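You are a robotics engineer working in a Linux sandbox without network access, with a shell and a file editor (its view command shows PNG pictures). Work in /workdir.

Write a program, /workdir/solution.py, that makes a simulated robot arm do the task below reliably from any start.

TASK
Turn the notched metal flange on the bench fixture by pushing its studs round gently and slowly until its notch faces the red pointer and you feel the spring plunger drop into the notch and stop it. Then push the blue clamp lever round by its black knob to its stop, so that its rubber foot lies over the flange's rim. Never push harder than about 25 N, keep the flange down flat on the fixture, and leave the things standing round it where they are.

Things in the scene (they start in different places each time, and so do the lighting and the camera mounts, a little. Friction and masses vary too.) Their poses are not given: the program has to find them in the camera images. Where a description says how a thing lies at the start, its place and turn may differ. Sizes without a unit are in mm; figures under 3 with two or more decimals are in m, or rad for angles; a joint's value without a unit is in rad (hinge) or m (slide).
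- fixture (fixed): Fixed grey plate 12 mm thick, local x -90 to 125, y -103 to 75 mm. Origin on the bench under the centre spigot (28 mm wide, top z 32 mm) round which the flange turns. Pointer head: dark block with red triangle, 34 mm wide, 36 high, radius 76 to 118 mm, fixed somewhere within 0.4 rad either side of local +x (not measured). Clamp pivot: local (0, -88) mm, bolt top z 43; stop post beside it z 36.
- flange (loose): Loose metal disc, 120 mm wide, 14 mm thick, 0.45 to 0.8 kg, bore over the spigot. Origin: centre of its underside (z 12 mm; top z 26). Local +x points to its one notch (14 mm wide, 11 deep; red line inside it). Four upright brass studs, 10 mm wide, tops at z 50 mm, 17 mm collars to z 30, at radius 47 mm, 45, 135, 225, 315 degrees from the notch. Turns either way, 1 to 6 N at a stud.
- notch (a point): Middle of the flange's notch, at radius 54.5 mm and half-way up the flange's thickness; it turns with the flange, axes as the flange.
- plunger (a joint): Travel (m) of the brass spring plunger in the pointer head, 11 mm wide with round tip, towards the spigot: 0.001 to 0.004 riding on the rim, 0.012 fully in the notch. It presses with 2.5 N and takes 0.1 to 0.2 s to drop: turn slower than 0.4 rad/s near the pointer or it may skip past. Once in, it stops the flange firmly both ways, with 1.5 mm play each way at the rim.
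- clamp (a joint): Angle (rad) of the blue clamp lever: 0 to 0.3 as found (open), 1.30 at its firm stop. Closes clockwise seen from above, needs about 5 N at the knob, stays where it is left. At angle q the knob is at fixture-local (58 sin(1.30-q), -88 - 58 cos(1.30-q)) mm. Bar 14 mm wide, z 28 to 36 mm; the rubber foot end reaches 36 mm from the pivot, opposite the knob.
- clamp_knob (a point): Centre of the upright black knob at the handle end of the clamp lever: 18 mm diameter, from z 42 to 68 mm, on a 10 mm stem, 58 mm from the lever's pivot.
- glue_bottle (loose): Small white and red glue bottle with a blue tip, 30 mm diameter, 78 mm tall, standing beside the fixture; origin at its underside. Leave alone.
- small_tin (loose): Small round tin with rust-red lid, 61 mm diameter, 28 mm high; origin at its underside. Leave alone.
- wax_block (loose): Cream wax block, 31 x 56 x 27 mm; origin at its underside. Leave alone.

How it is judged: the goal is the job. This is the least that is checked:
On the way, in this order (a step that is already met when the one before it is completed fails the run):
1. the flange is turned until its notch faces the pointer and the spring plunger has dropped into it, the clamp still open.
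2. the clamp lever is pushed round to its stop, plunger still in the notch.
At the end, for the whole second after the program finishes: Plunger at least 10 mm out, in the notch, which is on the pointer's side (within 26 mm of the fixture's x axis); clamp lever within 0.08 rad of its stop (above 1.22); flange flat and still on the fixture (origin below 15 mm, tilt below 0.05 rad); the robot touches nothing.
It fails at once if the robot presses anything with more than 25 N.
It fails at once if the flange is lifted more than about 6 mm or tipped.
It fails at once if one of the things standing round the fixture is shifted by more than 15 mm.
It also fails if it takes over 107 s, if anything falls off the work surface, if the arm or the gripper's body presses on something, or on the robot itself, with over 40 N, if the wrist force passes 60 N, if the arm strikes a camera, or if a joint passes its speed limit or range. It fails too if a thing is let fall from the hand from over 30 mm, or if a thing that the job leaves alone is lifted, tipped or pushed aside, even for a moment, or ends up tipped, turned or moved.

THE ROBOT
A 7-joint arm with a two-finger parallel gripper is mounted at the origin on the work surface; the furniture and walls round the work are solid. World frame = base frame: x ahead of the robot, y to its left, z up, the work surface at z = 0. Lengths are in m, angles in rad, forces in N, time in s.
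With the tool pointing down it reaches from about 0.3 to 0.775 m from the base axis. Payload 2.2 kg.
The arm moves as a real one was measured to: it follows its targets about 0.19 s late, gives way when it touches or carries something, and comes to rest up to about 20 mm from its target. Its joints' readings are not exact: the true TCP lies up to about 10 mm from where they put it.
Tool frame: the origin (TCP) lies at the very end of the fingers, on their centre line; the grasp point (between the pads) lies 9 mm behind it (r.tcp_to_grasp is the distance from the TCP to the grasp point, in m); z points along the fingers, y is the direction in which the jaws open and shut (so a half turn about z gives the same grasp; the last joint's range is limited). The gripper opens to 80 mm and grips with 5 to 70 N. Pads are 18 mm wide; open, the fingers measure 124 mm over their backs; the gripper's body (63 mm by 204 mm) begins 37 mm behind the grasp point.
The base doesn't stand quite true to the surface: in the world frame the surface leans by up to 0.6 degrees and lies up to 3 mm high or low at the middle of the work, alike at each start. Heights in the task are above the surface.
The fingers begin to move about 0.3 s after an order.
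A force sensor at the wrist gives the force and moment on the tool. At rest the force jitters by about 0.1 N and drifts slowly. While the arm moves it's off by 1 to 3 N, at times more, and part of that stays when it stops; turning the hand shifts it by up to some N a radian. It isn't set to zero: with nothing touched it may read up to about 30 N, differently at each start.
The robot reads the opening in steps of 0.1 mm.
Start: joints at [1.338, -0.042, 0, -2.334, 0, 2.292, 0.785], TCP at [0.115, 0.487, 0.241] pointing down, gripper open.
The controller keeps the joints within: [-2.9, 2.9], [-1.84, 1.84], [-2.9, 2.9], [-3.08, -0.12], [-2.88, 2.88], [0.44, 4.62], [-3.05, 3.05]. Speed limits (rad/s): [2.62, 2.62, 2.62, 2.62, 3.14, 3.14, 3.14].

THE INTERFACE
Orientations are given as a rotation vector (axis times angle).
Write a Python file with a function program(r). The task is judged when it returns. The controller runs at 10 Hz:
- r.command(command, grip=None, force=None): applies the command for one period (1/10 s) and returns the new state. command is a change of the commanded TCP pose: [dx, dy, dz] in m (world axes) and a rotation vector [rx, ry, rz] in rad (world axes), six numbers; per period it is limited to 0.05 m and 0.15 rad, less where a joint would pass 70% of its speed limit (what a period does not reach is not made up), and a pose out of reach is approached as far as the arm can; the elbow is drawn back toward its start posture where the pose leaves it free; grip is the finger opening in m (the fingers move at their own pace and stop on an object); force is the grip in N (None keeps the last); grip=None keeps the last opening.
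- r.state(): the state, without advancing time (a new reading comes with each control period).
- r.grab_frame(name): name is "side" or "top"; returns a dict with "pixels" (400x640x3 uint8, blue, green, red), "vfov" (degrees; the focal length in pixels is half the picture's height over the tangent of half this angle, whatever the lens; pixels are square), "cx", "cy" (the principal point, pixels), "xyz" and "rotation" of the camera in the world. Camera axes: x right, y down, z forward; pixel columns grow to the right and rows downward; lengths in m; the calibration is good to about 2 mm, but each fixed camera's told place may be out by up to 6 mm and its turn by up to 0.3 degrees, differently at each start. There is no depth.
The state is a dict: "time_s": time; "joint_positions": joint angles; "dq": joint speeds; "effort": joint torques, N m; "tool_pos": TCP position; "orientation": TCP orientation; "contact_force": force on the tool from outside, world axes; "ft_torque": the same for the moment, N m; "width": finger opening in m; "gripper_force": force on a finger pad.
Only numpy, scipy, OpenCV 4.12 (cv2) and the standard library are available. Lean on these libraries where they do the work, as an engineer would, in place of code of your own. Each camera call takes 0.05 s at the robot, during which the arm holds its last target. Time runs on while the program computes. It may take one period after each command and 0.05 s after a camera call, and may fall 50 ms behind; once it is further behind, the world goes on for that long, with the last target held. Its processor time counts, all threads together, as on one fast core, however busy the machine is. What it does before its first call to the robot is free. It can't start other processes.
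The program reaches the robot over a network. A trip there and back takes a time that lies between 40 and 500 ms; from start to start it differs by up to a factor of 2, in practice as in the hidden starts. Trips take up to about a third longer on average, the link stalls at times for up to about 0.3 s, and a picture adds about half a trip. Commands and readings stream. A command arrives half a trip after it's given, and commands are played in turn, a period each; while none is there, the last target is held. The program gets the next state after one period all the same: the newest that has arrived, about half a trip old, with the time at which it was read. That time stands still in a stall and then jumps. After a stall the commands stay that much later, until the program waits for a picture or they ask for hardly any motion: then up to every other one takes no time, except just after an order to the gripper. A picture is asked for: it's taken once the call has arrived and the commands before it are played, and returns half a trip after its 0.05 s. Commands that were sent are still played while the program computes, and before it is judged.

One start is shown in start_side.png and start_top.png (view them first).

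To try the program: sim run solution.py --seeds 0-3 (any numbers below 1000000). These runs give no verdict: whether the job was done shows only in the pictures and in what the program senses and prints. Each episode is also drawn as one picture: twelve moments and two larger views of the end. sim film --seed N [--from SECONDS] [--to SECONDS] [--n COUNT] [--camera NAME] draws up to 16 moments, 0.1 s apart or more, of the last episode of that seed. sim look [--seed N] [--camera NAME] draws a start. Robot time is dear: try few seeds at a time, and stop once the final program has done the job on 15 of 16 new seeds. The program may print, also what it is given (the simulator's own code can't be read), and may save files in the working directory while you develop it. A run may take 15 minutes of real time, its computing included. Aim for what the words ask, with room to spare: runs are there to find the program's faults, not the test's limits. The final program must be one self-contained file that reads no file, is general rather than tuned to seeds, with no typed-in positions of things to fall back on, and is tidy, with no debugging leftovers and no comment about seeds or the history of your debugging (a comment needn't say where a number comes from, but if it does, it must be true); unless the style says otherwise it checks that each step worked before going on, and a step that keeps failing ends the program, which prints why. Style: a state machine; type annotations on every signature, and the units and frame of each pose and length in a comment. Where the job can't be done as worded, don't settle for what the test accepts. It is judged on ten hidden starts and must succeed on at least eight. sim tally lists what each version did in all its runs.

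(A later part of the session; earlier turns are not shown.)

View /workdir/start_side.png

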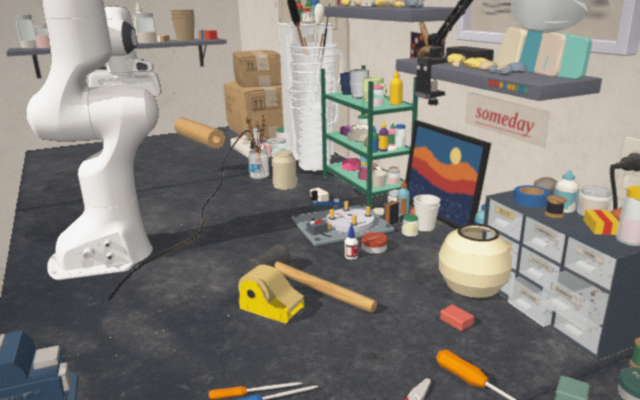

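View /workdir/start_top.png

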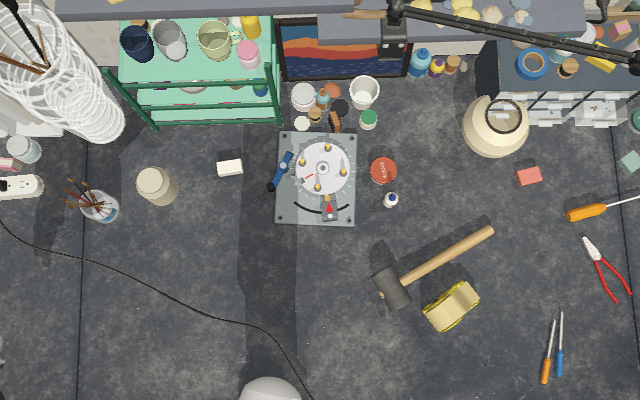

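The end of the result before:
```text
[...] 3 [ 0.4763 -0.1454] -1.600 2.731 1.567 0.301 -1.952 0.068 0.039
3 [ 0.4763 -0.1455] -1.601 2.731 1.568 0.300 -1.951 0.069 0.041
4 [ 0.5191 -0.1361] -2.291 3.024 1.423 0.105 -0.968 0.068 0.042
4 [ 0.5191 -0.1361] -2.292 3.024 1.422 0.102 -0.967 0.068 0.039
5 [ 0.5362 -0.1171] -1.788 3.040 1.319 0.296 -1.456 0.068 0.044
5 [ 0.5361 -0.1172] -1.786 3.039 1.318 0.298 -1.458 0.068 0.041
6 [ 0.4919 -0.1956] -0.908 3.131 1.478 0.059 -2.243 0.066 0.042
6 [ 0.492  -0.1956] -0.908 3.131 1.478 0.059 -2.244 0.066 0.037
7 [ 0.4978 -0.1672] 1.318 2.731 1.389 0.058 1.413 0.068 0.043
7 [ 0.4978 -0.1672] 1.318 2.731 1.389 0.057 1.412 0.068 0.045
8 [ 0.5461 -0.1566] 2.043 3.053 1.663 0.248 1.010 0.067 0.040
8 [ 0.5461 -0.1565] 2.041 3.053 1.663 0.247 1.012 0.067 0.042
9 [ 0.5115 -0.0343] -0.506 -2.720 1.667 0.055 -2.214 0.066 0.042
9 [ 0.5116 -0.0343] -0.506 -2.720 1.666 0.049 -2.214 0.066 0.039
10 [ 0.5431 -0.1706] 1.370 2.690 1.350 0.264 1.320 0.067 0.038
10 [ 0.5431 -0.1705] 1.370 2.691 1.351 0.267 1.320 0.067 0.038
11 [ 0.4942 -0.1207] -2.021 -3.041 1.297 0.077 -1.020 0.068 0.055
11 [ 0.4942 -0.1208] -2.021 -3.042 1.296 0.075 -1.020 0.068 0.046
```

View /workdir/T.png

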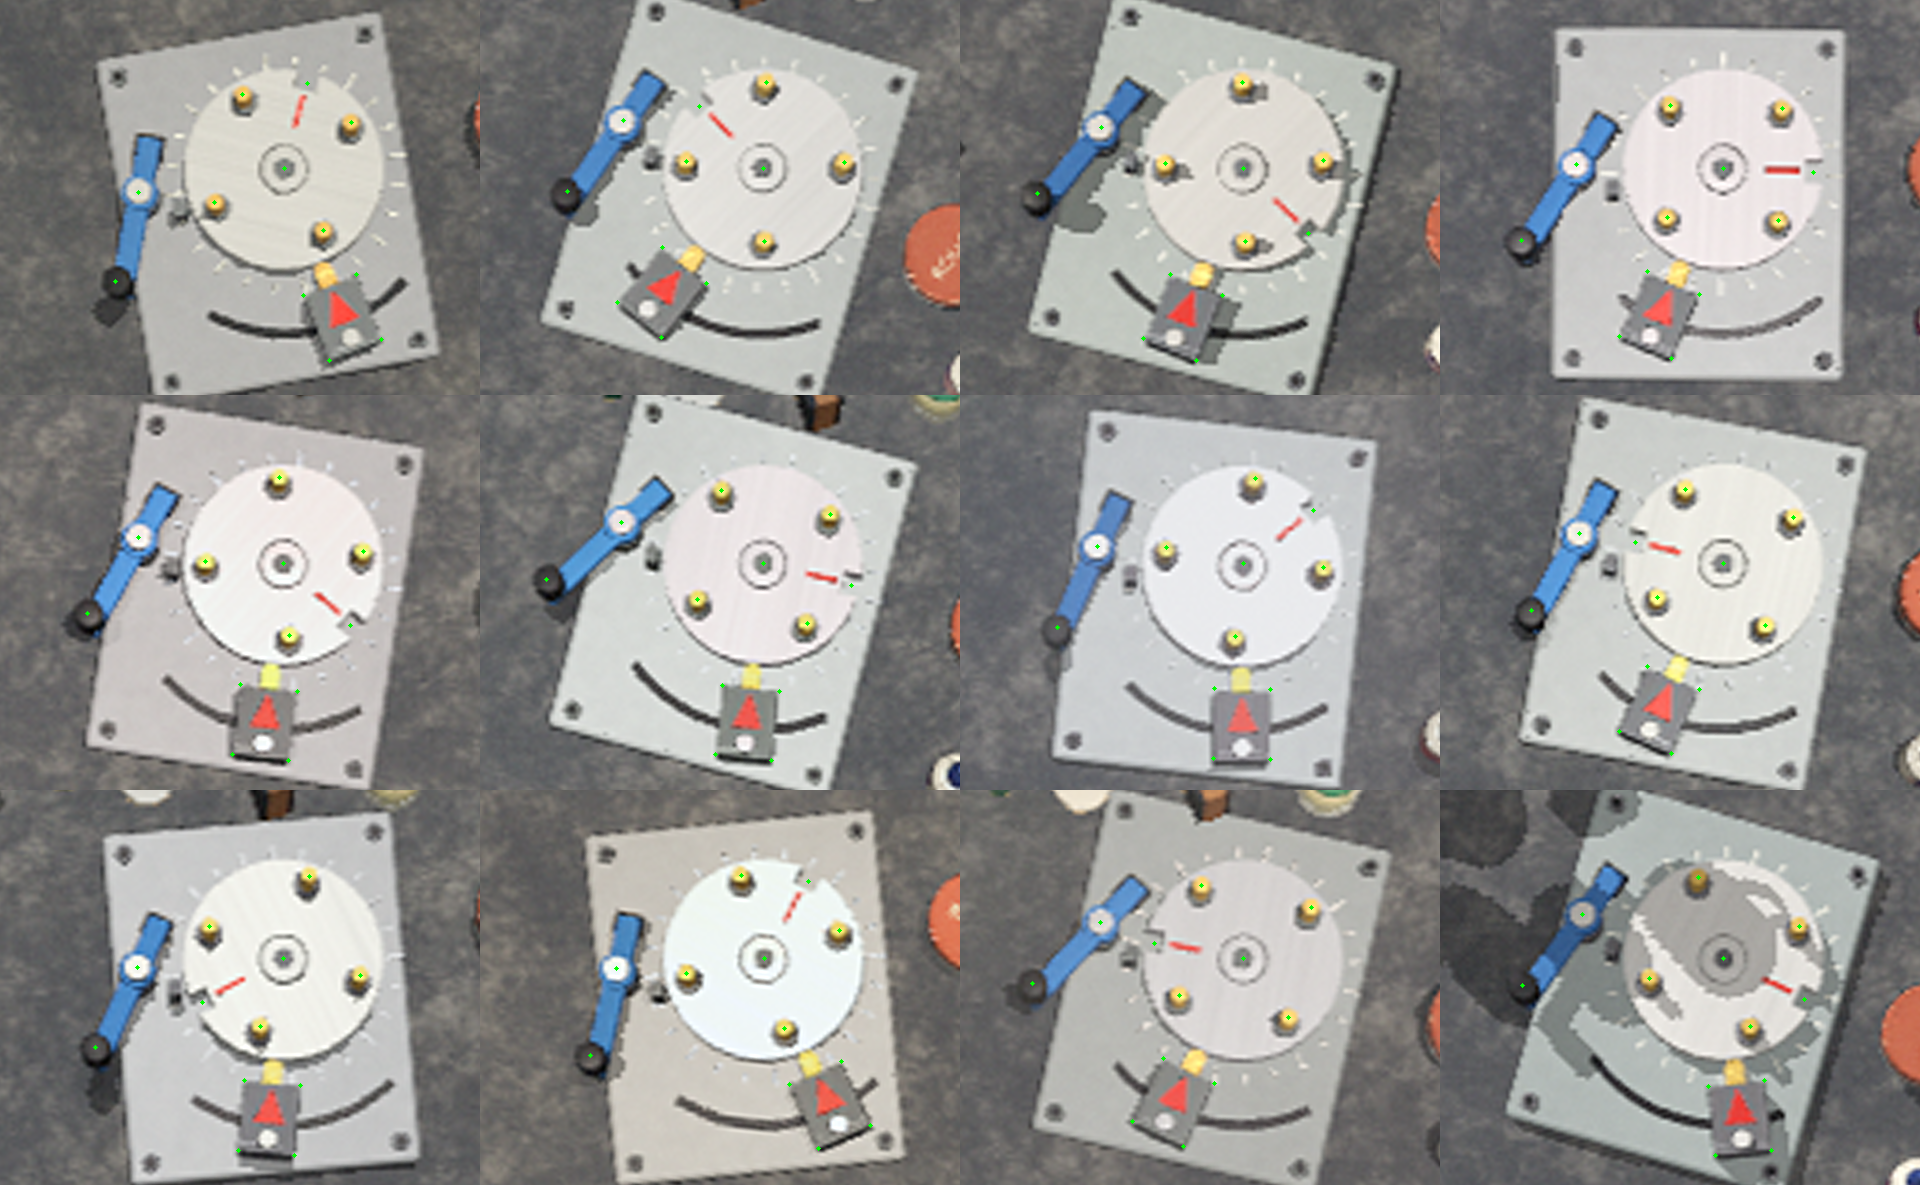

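```bash
cd /workdir; cat > e1_.py <<'E'
import pickle
def down(yaw): return Rotation.from_euler('z',yaw)*Rotation.from_rotvec([np.pi,0,0])
def program(r):
    sc=read_scene(r.grab_frame('top')); s=r.state()
    cp=s['tool_pos'].copy(); cr=Rotation.from_rotvec(s['orientation']); L=[]; tag=['']
    def step(p,R,grip=None):
        nonlocal cp,cr,s
        s=r.command(np.r_[p-cp,(R*cr.inv()).as_rotvec()],grip=grip,force=10); cp=p.copy(); cr=R
        L.append(dict(s,cp=cp,cr=cr.as_rotvec(),tag=tag[0]))
    def go(p,R,T,grip=None):
        p0=cp.copy(); R0=cr; d=(R*R0.inv()).as_rotvec(); n=int(T*10)
        for i in range(1,n+1):
            u=i/n; u=u*u*(3-2*u); step(p0+u*(p-p0),Rotation.from_rotvec(u*d)*R0,grip)
    def hold(T):
        for _ in range(int(T*10)): step(cp,cr)
    h=sc.centre+0.09*unit(sc.pointer); yaw=wrap(sc.pointer+np.pi)
    tag[0]='go'; go(np.r_[h,.2],down(yaw),3.5,0.0); go(np.r_[h,.1],down(yaw),1.5); hold(1.5)
    tag[0]='circ'; a=np.pi-1.2
    go(np.r_[sc.centre+.047*unit(a),.1],down(a-np.pi),2); hold(1)
    for i in range(80):
        a+=.03; step(np.r_[sc.centre+.047*unit(a),.1],down(a-np.pi))
    hold(1)
    tag[0]='back'; go(np.r_[h,.075],down(yaw),2); hold(1.5)
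    tag[0]='touch'; f0=s['contact_force'].copy()
    for i in range(90):
        step(cp-[0,0,.0008],cr)
        if s['contact_force'][2]-f0[2]>8: break
    hold(1); fr=[r.grab_frame('side')]
    for i in range(40): step(cp+[0,0,.001],cr)
    tag[0]='slow'
    for d in ([1,0,0],[-1,0,0],[0,1,0],[0,-1,0]):
        for i in range(30): step(cp+np.array(d)*.0008,cr)
        hold(.8)
    pickle.dump((L,fr),open('data/e1.pkl','wb'))
E
cat head.py vision.py e1_.py > e1.py; sim run e1.py --seeds 0; python3 -c "import matplotlib; print(matplotlib.__version__)"
```

```text
seed 0: ran (50.27 s)
  peaks (forces smoothed over 0.04 s; joint_speed as a share of its limit): {'wrist_N': 14.59, 'joint_speed': 0.46}
seed 0 drawn, picture: /workdir/pics/film_13_0.png
1 run
Traceback (most recent call last):
  File "<string>", line 1, in <module>
    import matplotlib; print(matplotlib.__version__)
    ^^^^^^^^^^^^^^^^^
ModuleNotFoundError: No module named 'matplotlib'
```

```bash
cd /workdir; cat > pl.py <<'E'
import numpy as np,cv2
def plot(t,panels,fn,marks=(),W=1800,H=260):
    out=[]
    for name,Y in panels:
        Y=np.asarray(Y,float).reshape(len(t),-1); im=np.full((H,W,3),255,'u1'); lo,hi=np.nanmin(Y),np.nanmax(Y)+1e-9
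        X=lambda x:(50+(x-t[0])/(t[-1]-t[0])*(W-60)); y=lambda v:H-10-(v-lo)/(hi-lo)*(H-20)
        st=10**np.floor(np.log10((hi-lo)/3)); st*= 5 if (hi-lo)/st>20 else 2 if (hi-lo)/st>10 else 1
        for v in np.arange(np.ceil(lo/st)*st,hi,st): cv2.line(im,(50,int(y(v))),(W,int(y(v))),(220,)*3); cv2.putText(im,'%g'%round(v,4),(0,int(y(v))+4),0,.4,(0,0,0))
        for x in np.arange(np.ceil(t[0]/2)*2,t[-1],2): cv2.line(im,(int(X(x)),0),(int(X(x)),H),(230,)*3); cv2.putText(im,'%d'%x,(int(X(x)),H-1),0,.4,(0,0,0))
        for x,m in marks: cv2.line(im,(int(X(x)),0),(int(X(x)),H),(200,0,200)); cv2.putText(im,m,(int(X(x)),28),0,.4,(200,0,200))
        for k in range(Y.shape[1]): cv2.polylines(im,[np.c_[X(t),y(np.nan_to_num(Y[:,k]))].astype('i4')],False,[(0,0,255),(0,160,0),(255,0,0),(0,0,0),(0,160,200),(200,0,200),(200,200,0)][k],1,cv2.LINE_AA)
        cv2.putText(im,name,(60,14),0,.5,(0,0,0)); out.append(im)
    cv2.imwrite(fn,np.vstack(out))
E
cat > a1.py <<'E'
import pickle,numpy as np
from pl import plot
from scipy.spatial.transform import Rotation as R
L,fr=pickle.load(open('data/e1.pkl','rb'))
g=lambda k:np.array([l[k] for l in L]); t=g('time_s')
e=(g('tool_pos')-g('cp'))*1e3; er=(R.from_rotvec(g('orientation'))*R.from_rotvec(g('cr')).inv()).as_rotvec()
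plot(t,[('pos',(g('tool_pos')-g('tool_pos')[-1]).clip(-.07,.07)*1e3),('err mm',e.clip(-25,25)),('rot err',er.clip(-.1,.1)),('F',g('contact_force')-g('contact_force')[0]),('T',g('ft_torque')-g('ft_torque')[0]),('dt',np.diff(t,prepend=t[0]))],'P.png')
E
python3 a1.py
```

View /workdir/P.png

View /workdir/pics/film_13_0.png

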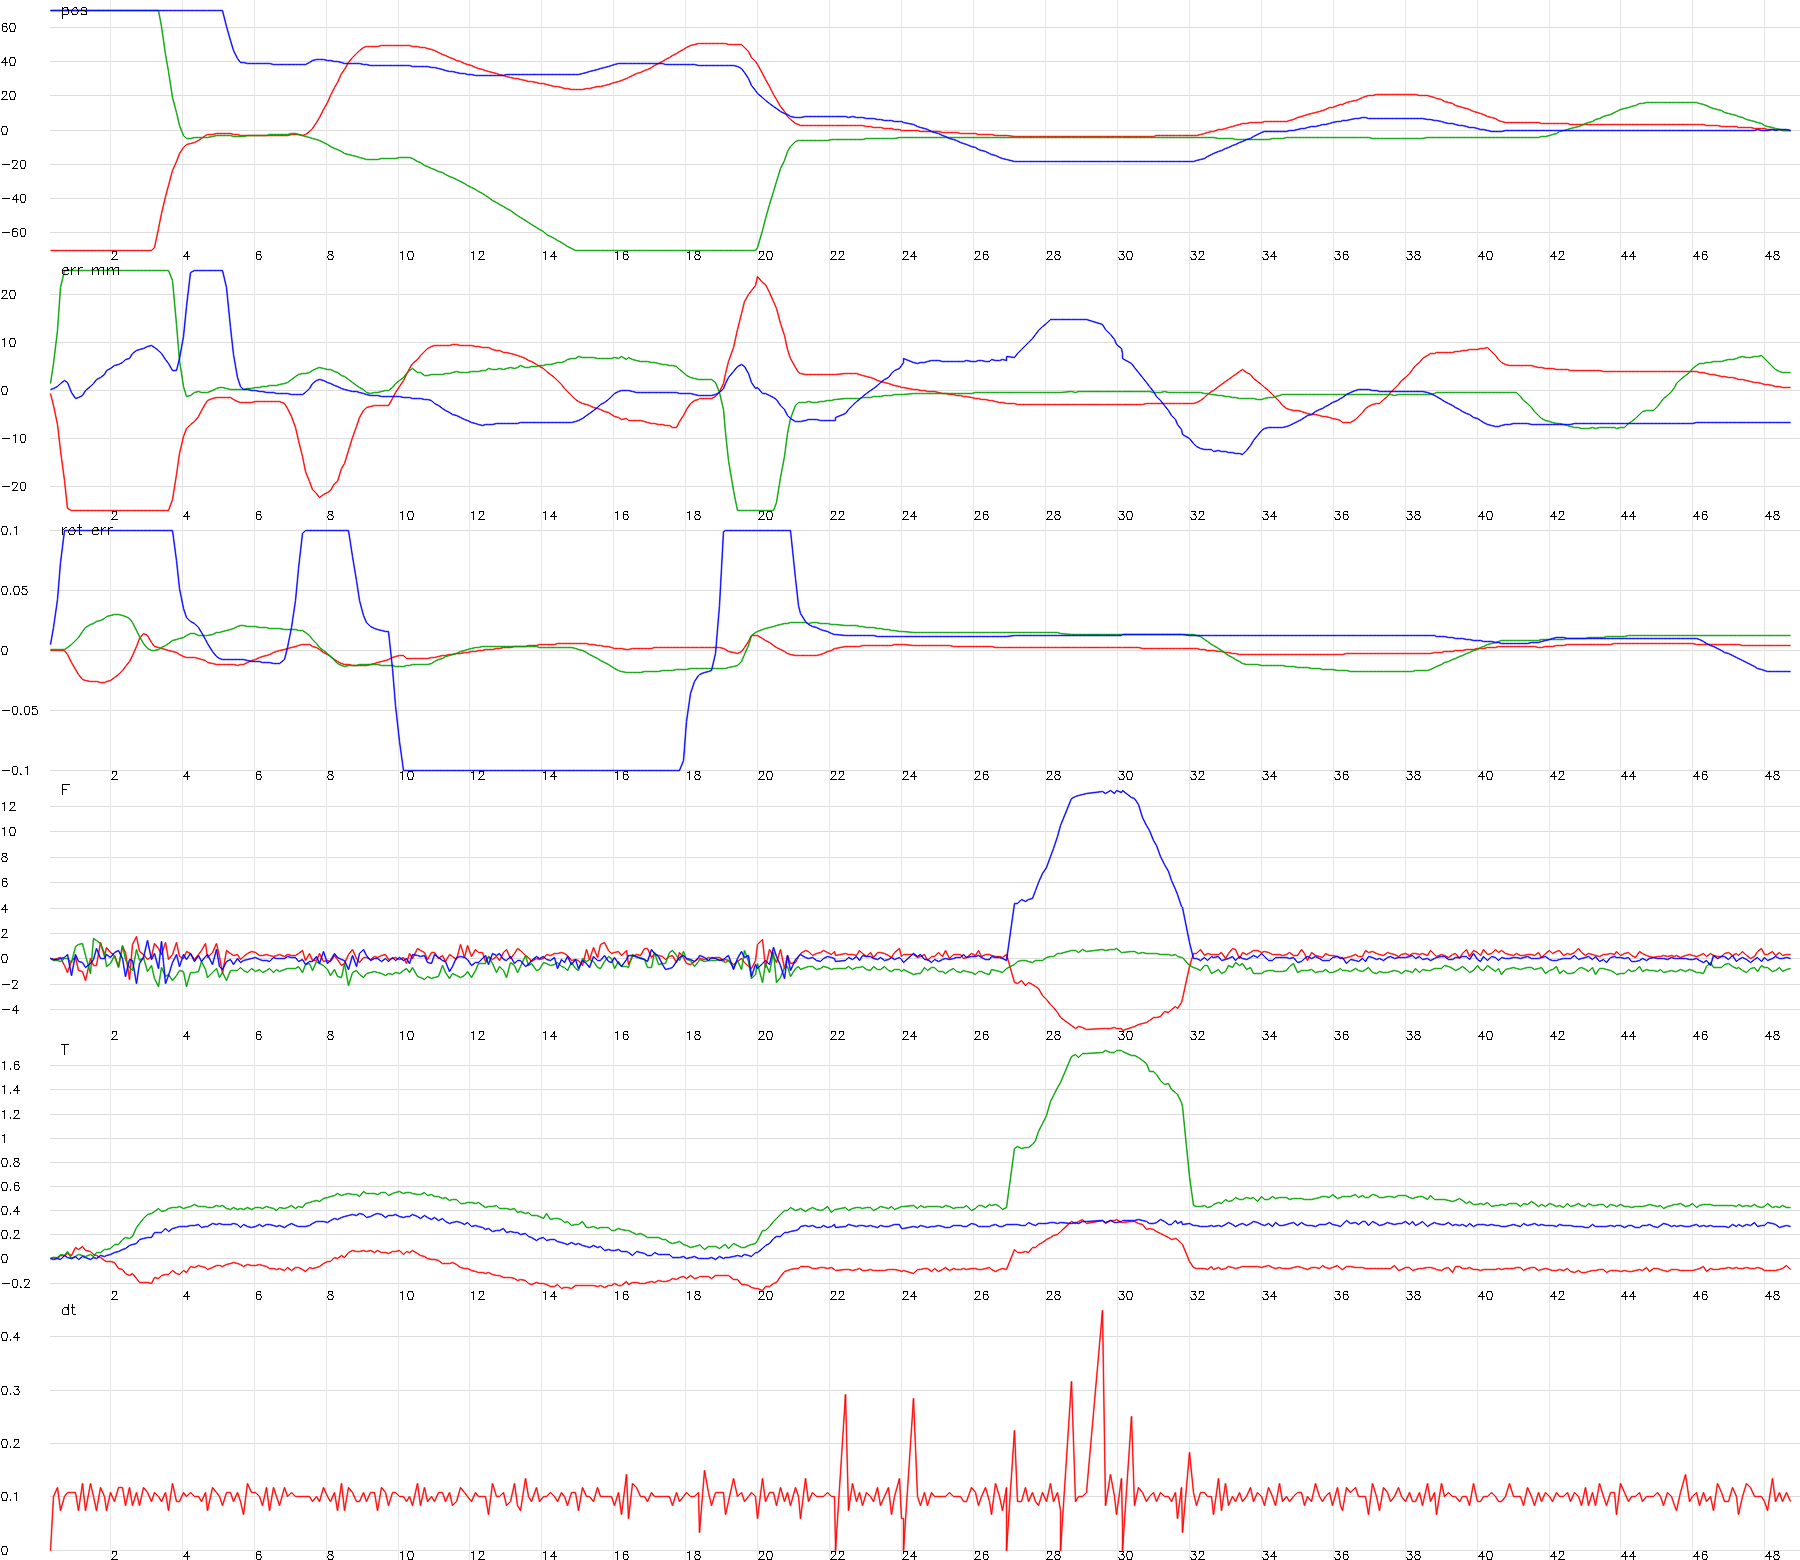

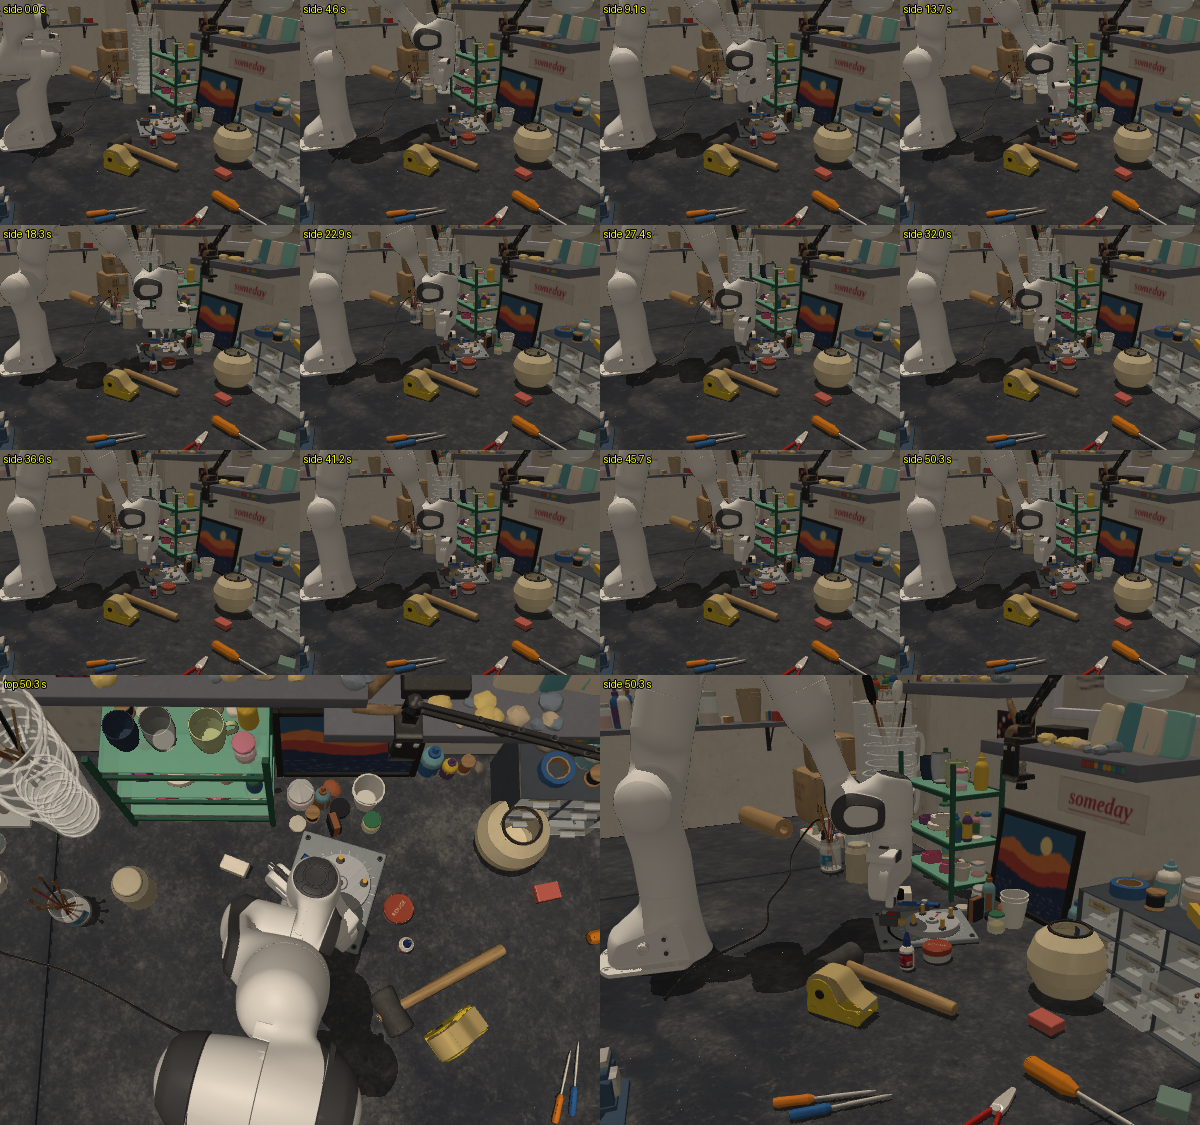

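```bash
cd /workdir; cat > a2.py <<'E'
import pickle,numpy as np
from pl import plot
from scipy.spatial.transform import Rotation as R
np.set_printoptions(precision=4,suppress=True,linewidth=160)
DH=[(0,.333,0),(0,0,-1),(0,.316,1),(.0825,0,1),(-.0825,.384,-1),(0,0,1),(.088,0,1)]
def fk(q,tool=.107+.1034+.0088):
    T=np.eye(4); Z=[];O=[]
    for (a,d,s),x in zip(DH,q):
        A=np.eye(4); A[:3,:3]=R.from_euler('XZ',[s*np.pi/2,x]).as_matrix(); A[:3,3]=[a,0,0]+d*A[:3,2]; T=T@A; Z.append(T[:3,2]);O.append(T[:3,3])
    p=T[:3,3]+tool*T[:3,2]; Z=np.array(Z)
    return p,R.from_matrix(T[:3,:3])*R.from_euler('z',-np.pi/4),np.vstack([np.cross(Z,p-np.array(O)).T,Z.T])
if __name__=='__main__':
  L,fr=pickle.load(open('data/e1.pkl','rb'))
  g=lambda k:np.array([l[k] for l in L]); t=g('time_s'); Q=g('joint_positions')
  for i in (0,100,280): print(fk(Q[i])[0]-L[i]['tool_pos'],(fk(Q[i])[1].inv()*R.from_rotvec(L[i]['orientation'])).as_rotvec(),L[i]['tool_pos'],Q[i])
  q=Q[0].copy(); QC=[]
  for l in L:
    for _ in range(3):
        p,r,J=fk(q); Ji=np.linalg.pinv(J); q=q+Ji@np.r_[l['cp']-p,(R.from_rotvec(l['cr'])*r.inv()).as_rotvec()]
        q[2]*=.5
    p,r,J=fk(q); q=q+np.linalg.pinv(J)@np.r_[l['cp']-p,(R.from_rotvec(l['cr'])*r.inv()).as_rotvec()]
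    QC.append(q.copy())
  QC=np.array(QC); D=3
  E=(np.roll(QC,D,0)-Q); V=np.gradient(Q,axis=0)*10
  plot(t,[('e%d,v'%(j+1),np.c_[E[:,j].clip(-.04,.04),V[:,j].clip(-.03,.03),g('effort')[:,j]*0]) for j in range(7)],'P.png',H=220)
E
python3 a2.py
```

View /workdir/P.png

```text
[ 0. -0. -0.] [0. 0. 0.] [0.1153 0.4863 0.2387] [ 1.3379 -0.0362  0.0001 -2.3336  0.      2.2925  0.7854]
[ 0. -0. -0.] [ 0. -0.  0.] [ 0.5104 -0.1181  0.0983] [-0.1476  0.302  -0.0751 -2.327   0.035   2.6415  1.692 ]
[-0. -0.  0.] [ 0. -0.  0.] [ 0.4578 -0.1061  0.0425] [-0.1922  0.3506 -0.0302 -2.4711  0.0287  2.8071  1.2065]
```

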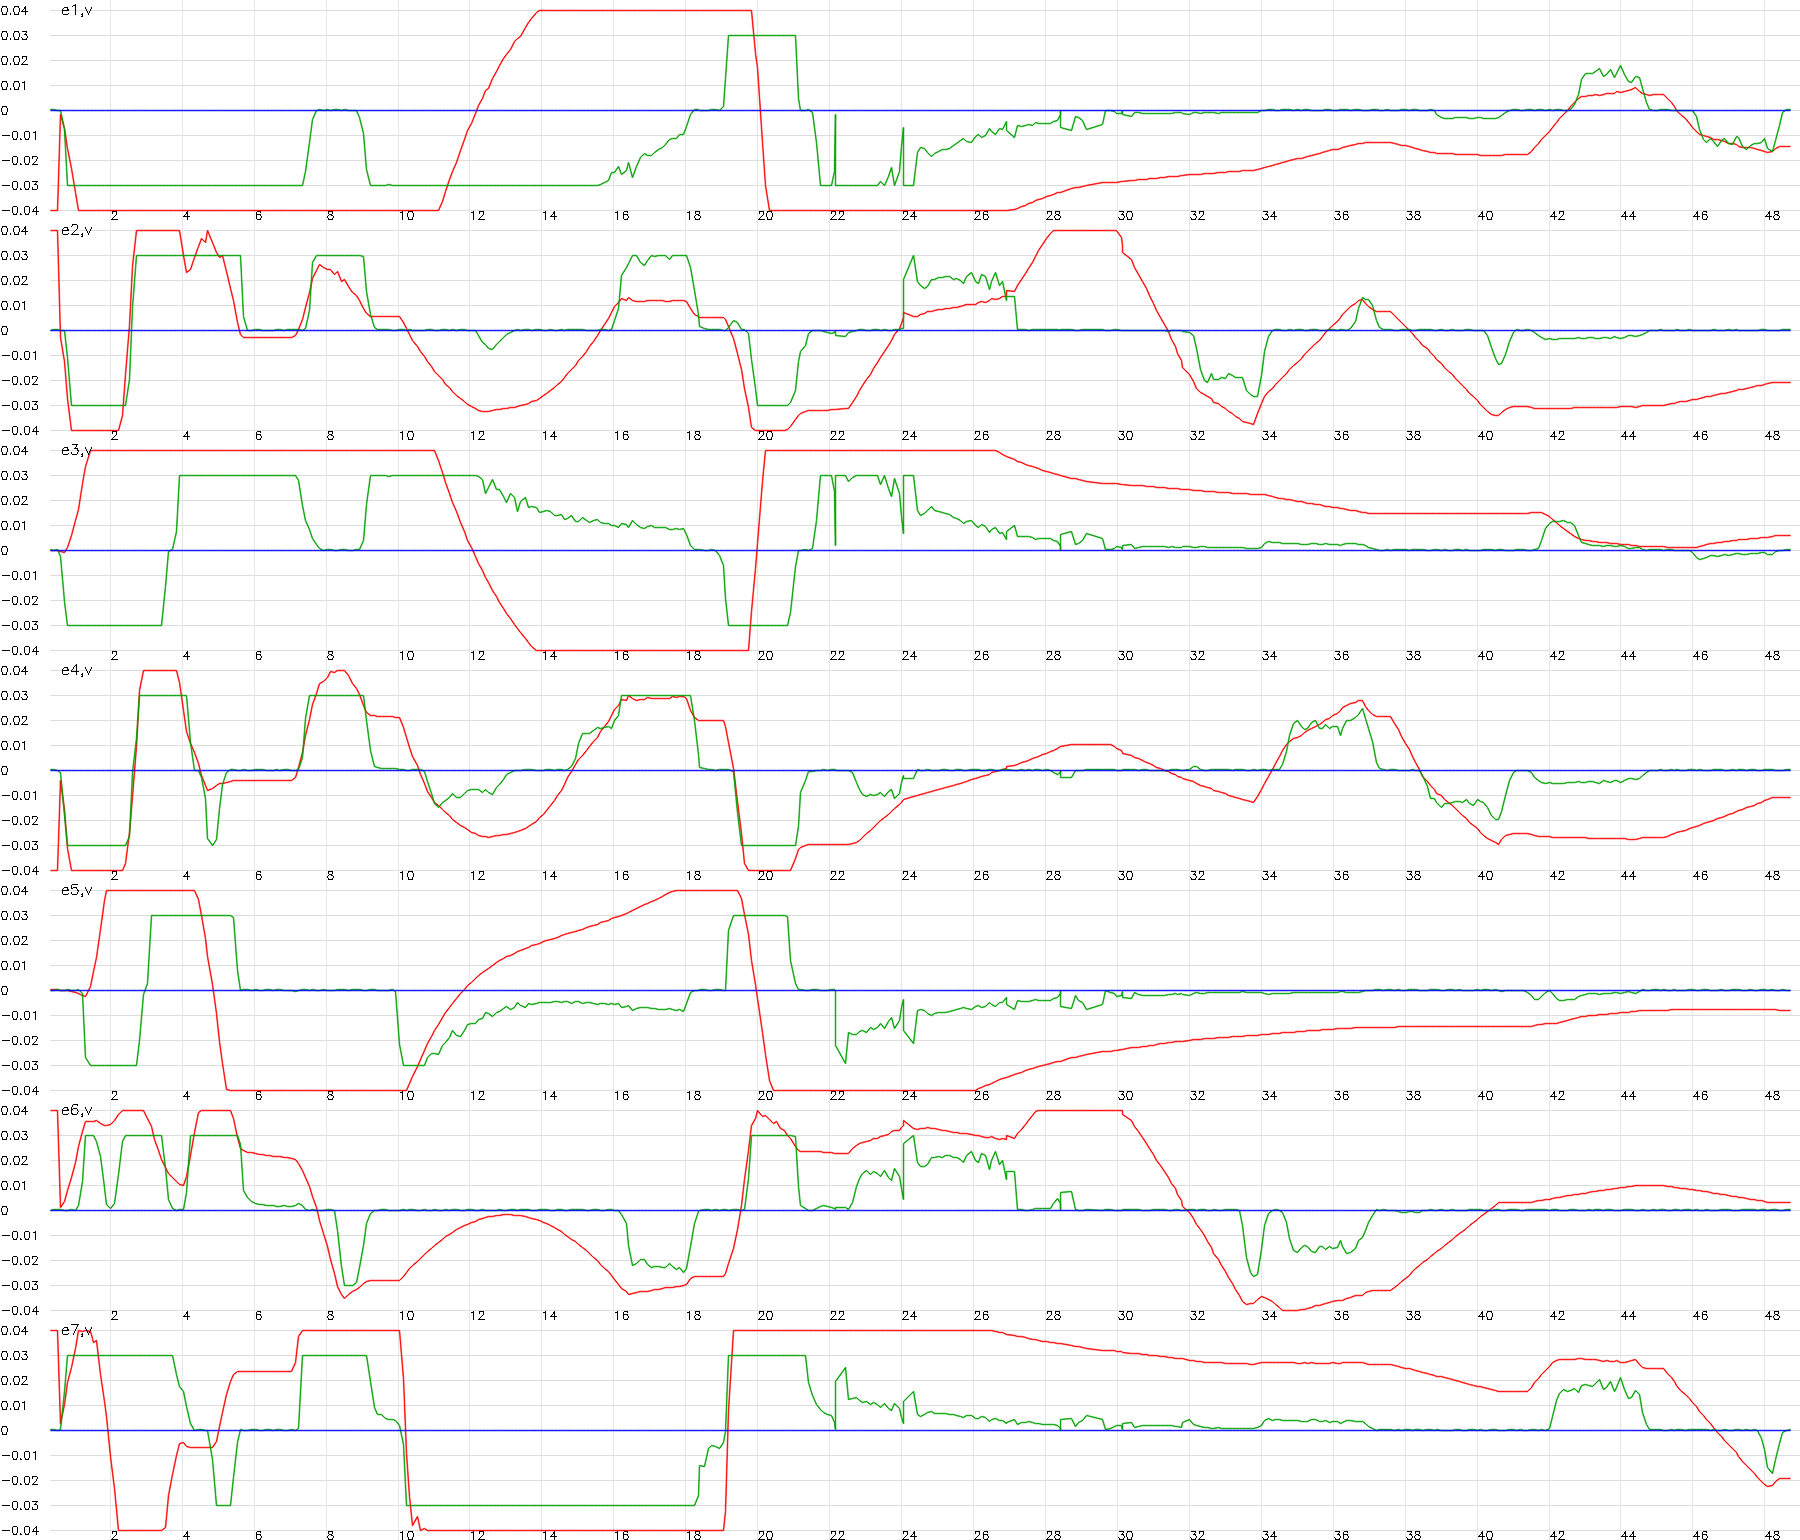

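```bash
cd /workdir; cat > a3.py <<'E'
from a2 import *
L,fr=pickle.load(open('data/e1.pkl','rb'))
g=lambda k:np.array([l[k] for l in L]); t=g('time_s'); Q=g('joint_positions'); V=g('dq')
CP=g('cp');CR=g('cr');D=2; TAU=[]
for i in range(len(L)):
    p,r,J=fk(Q[i]); k=max(i-D,0)
    ex=np.r_[CP[k]-p,(R.from_rotvec(CR[k])*r.inv()).as_rotvec()]
    Jf=fk(Q[i],.107)[2]
    K=np.diag([40,30,50,25,35,25,10])+Jf.T@np.diag([750]*3+[15]*3)@Jf
    B=np.diag([4,6,5,5,3,2,1])+Jf.T@np.diag([37]*3+[2]*3)@Jf
    TAU.append(K@np.linalg.pinv(J)@ex-B@V[i]-K@V[i]*.1+J[:3].T@(L[i]['contact_force']-L[250]['contact_force']))
TAU=np.array(TAU)
plot(t,[('tau%d,v'%(j+1),np.c_[TAU[:,j].clip(-3,3),V[:,j].clip(-.02,.02)*50,(g('effort')[:,j]-g('effort')[350,j]).clip(-3,3)]) for j in range(7)],'P.png',H=220)
E
python3 a3.py
```

View /workdir/P.png

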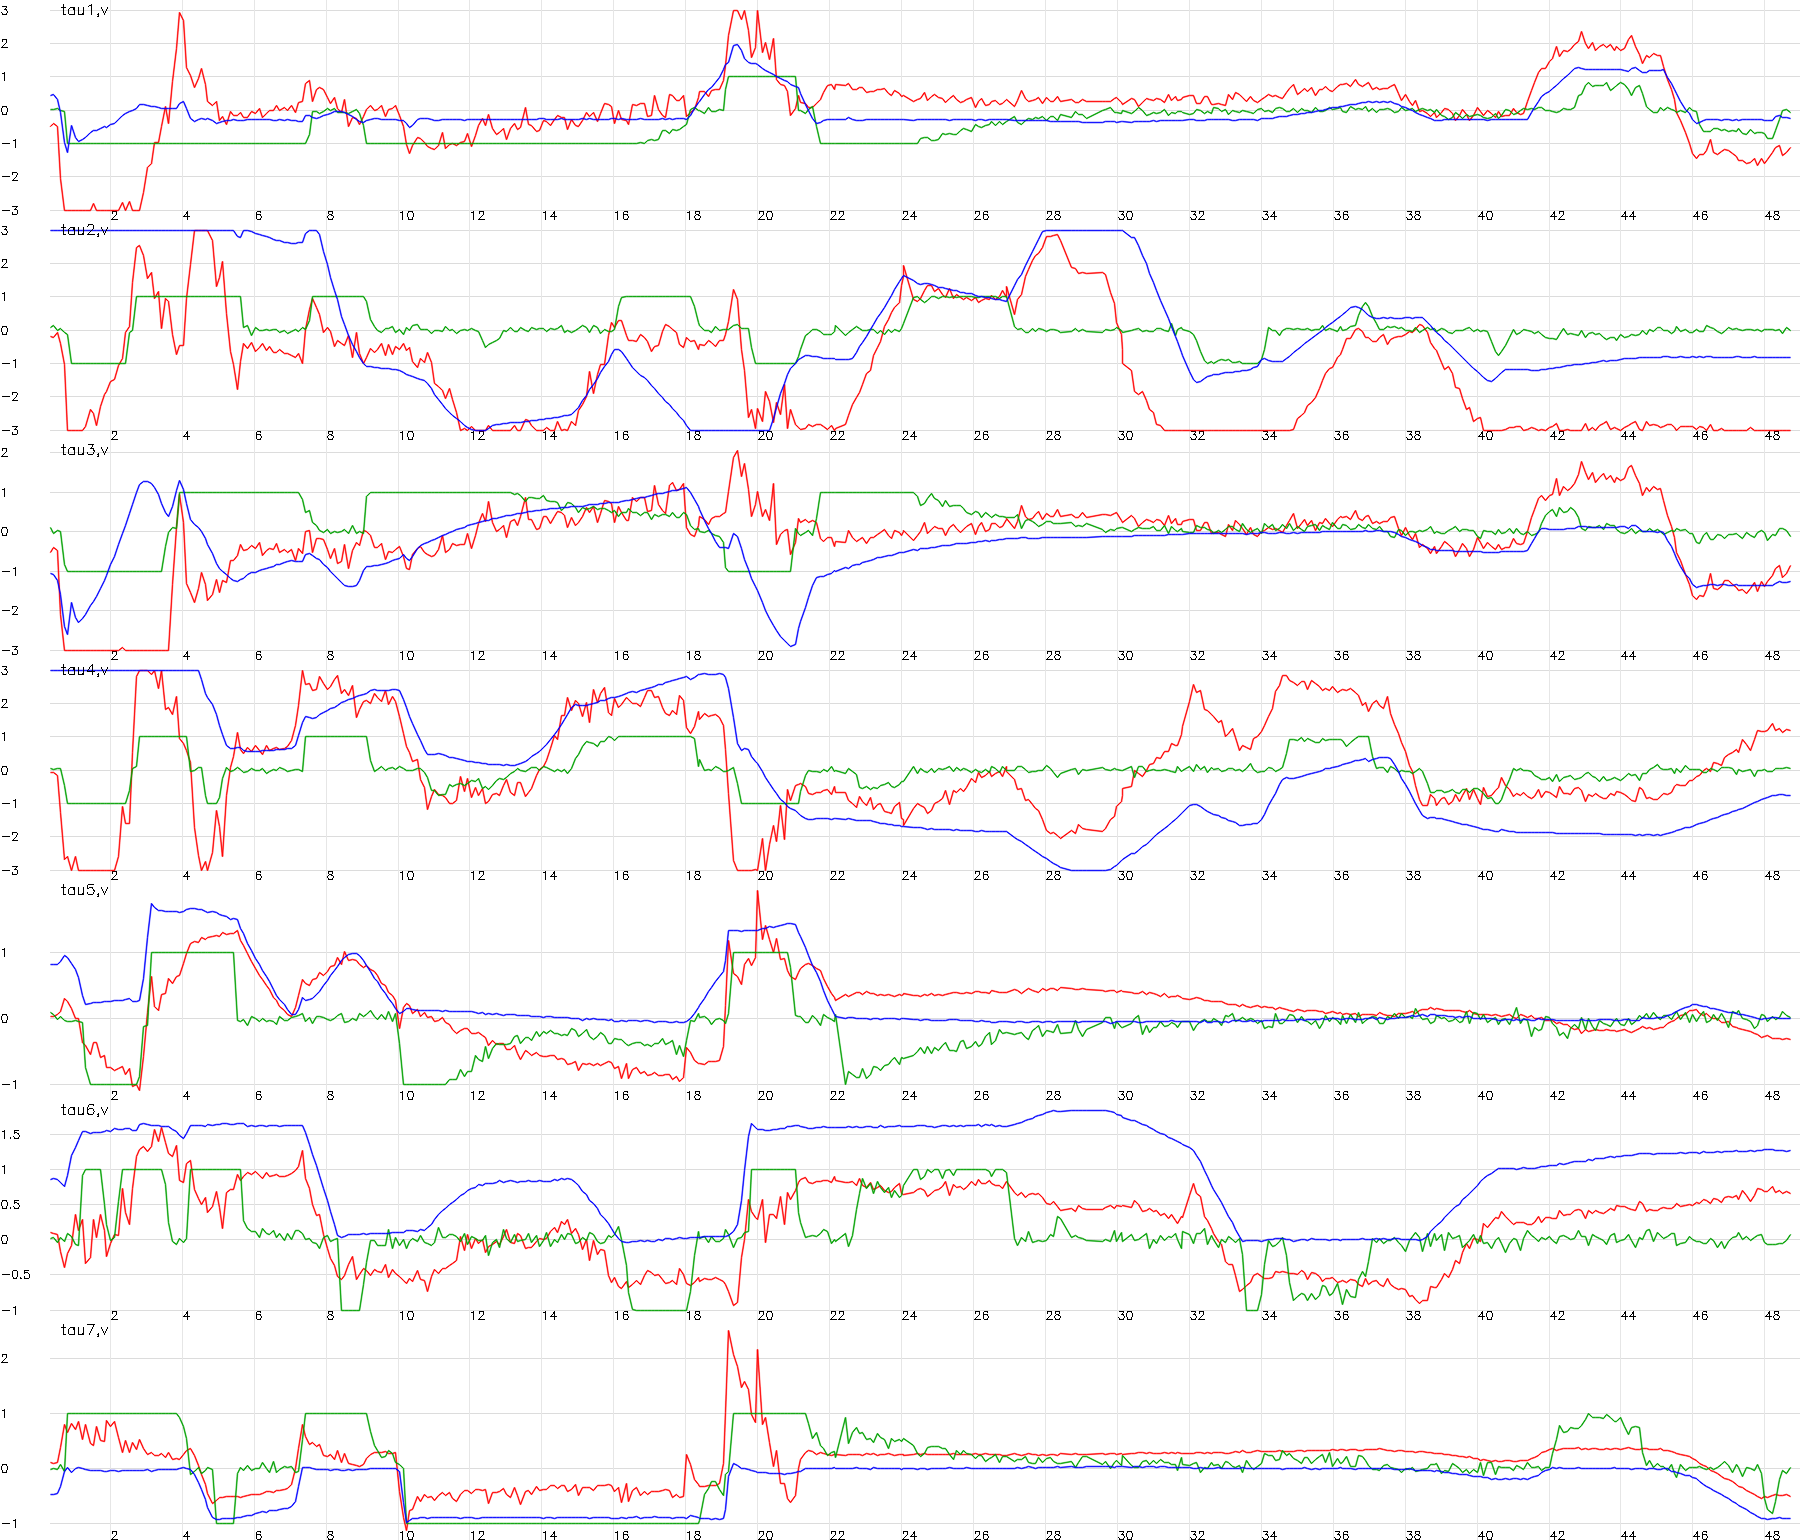

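```bash
cd /workdir; cat > v3.py <<'E'
import pickle,cv2,numpy as np
d=pickle.load(open('data/g_3.pkl','rb'))
a=cv2.resize(d['top'][0]['pixels'][60:220,110:410],None,fx=5,fy=5,interpolation=cv2.INTER_CUBIC)
b=cv2.resize(d['side'][0]['pixels'][120:280,200:500],None,fx=5,fy=5,interpolation=cv2.INTER_CUBIC)
cv2.imwrite('T.png',np.vstack([a,b]))
E
python3 v3.py
```

View /workdir/T.png

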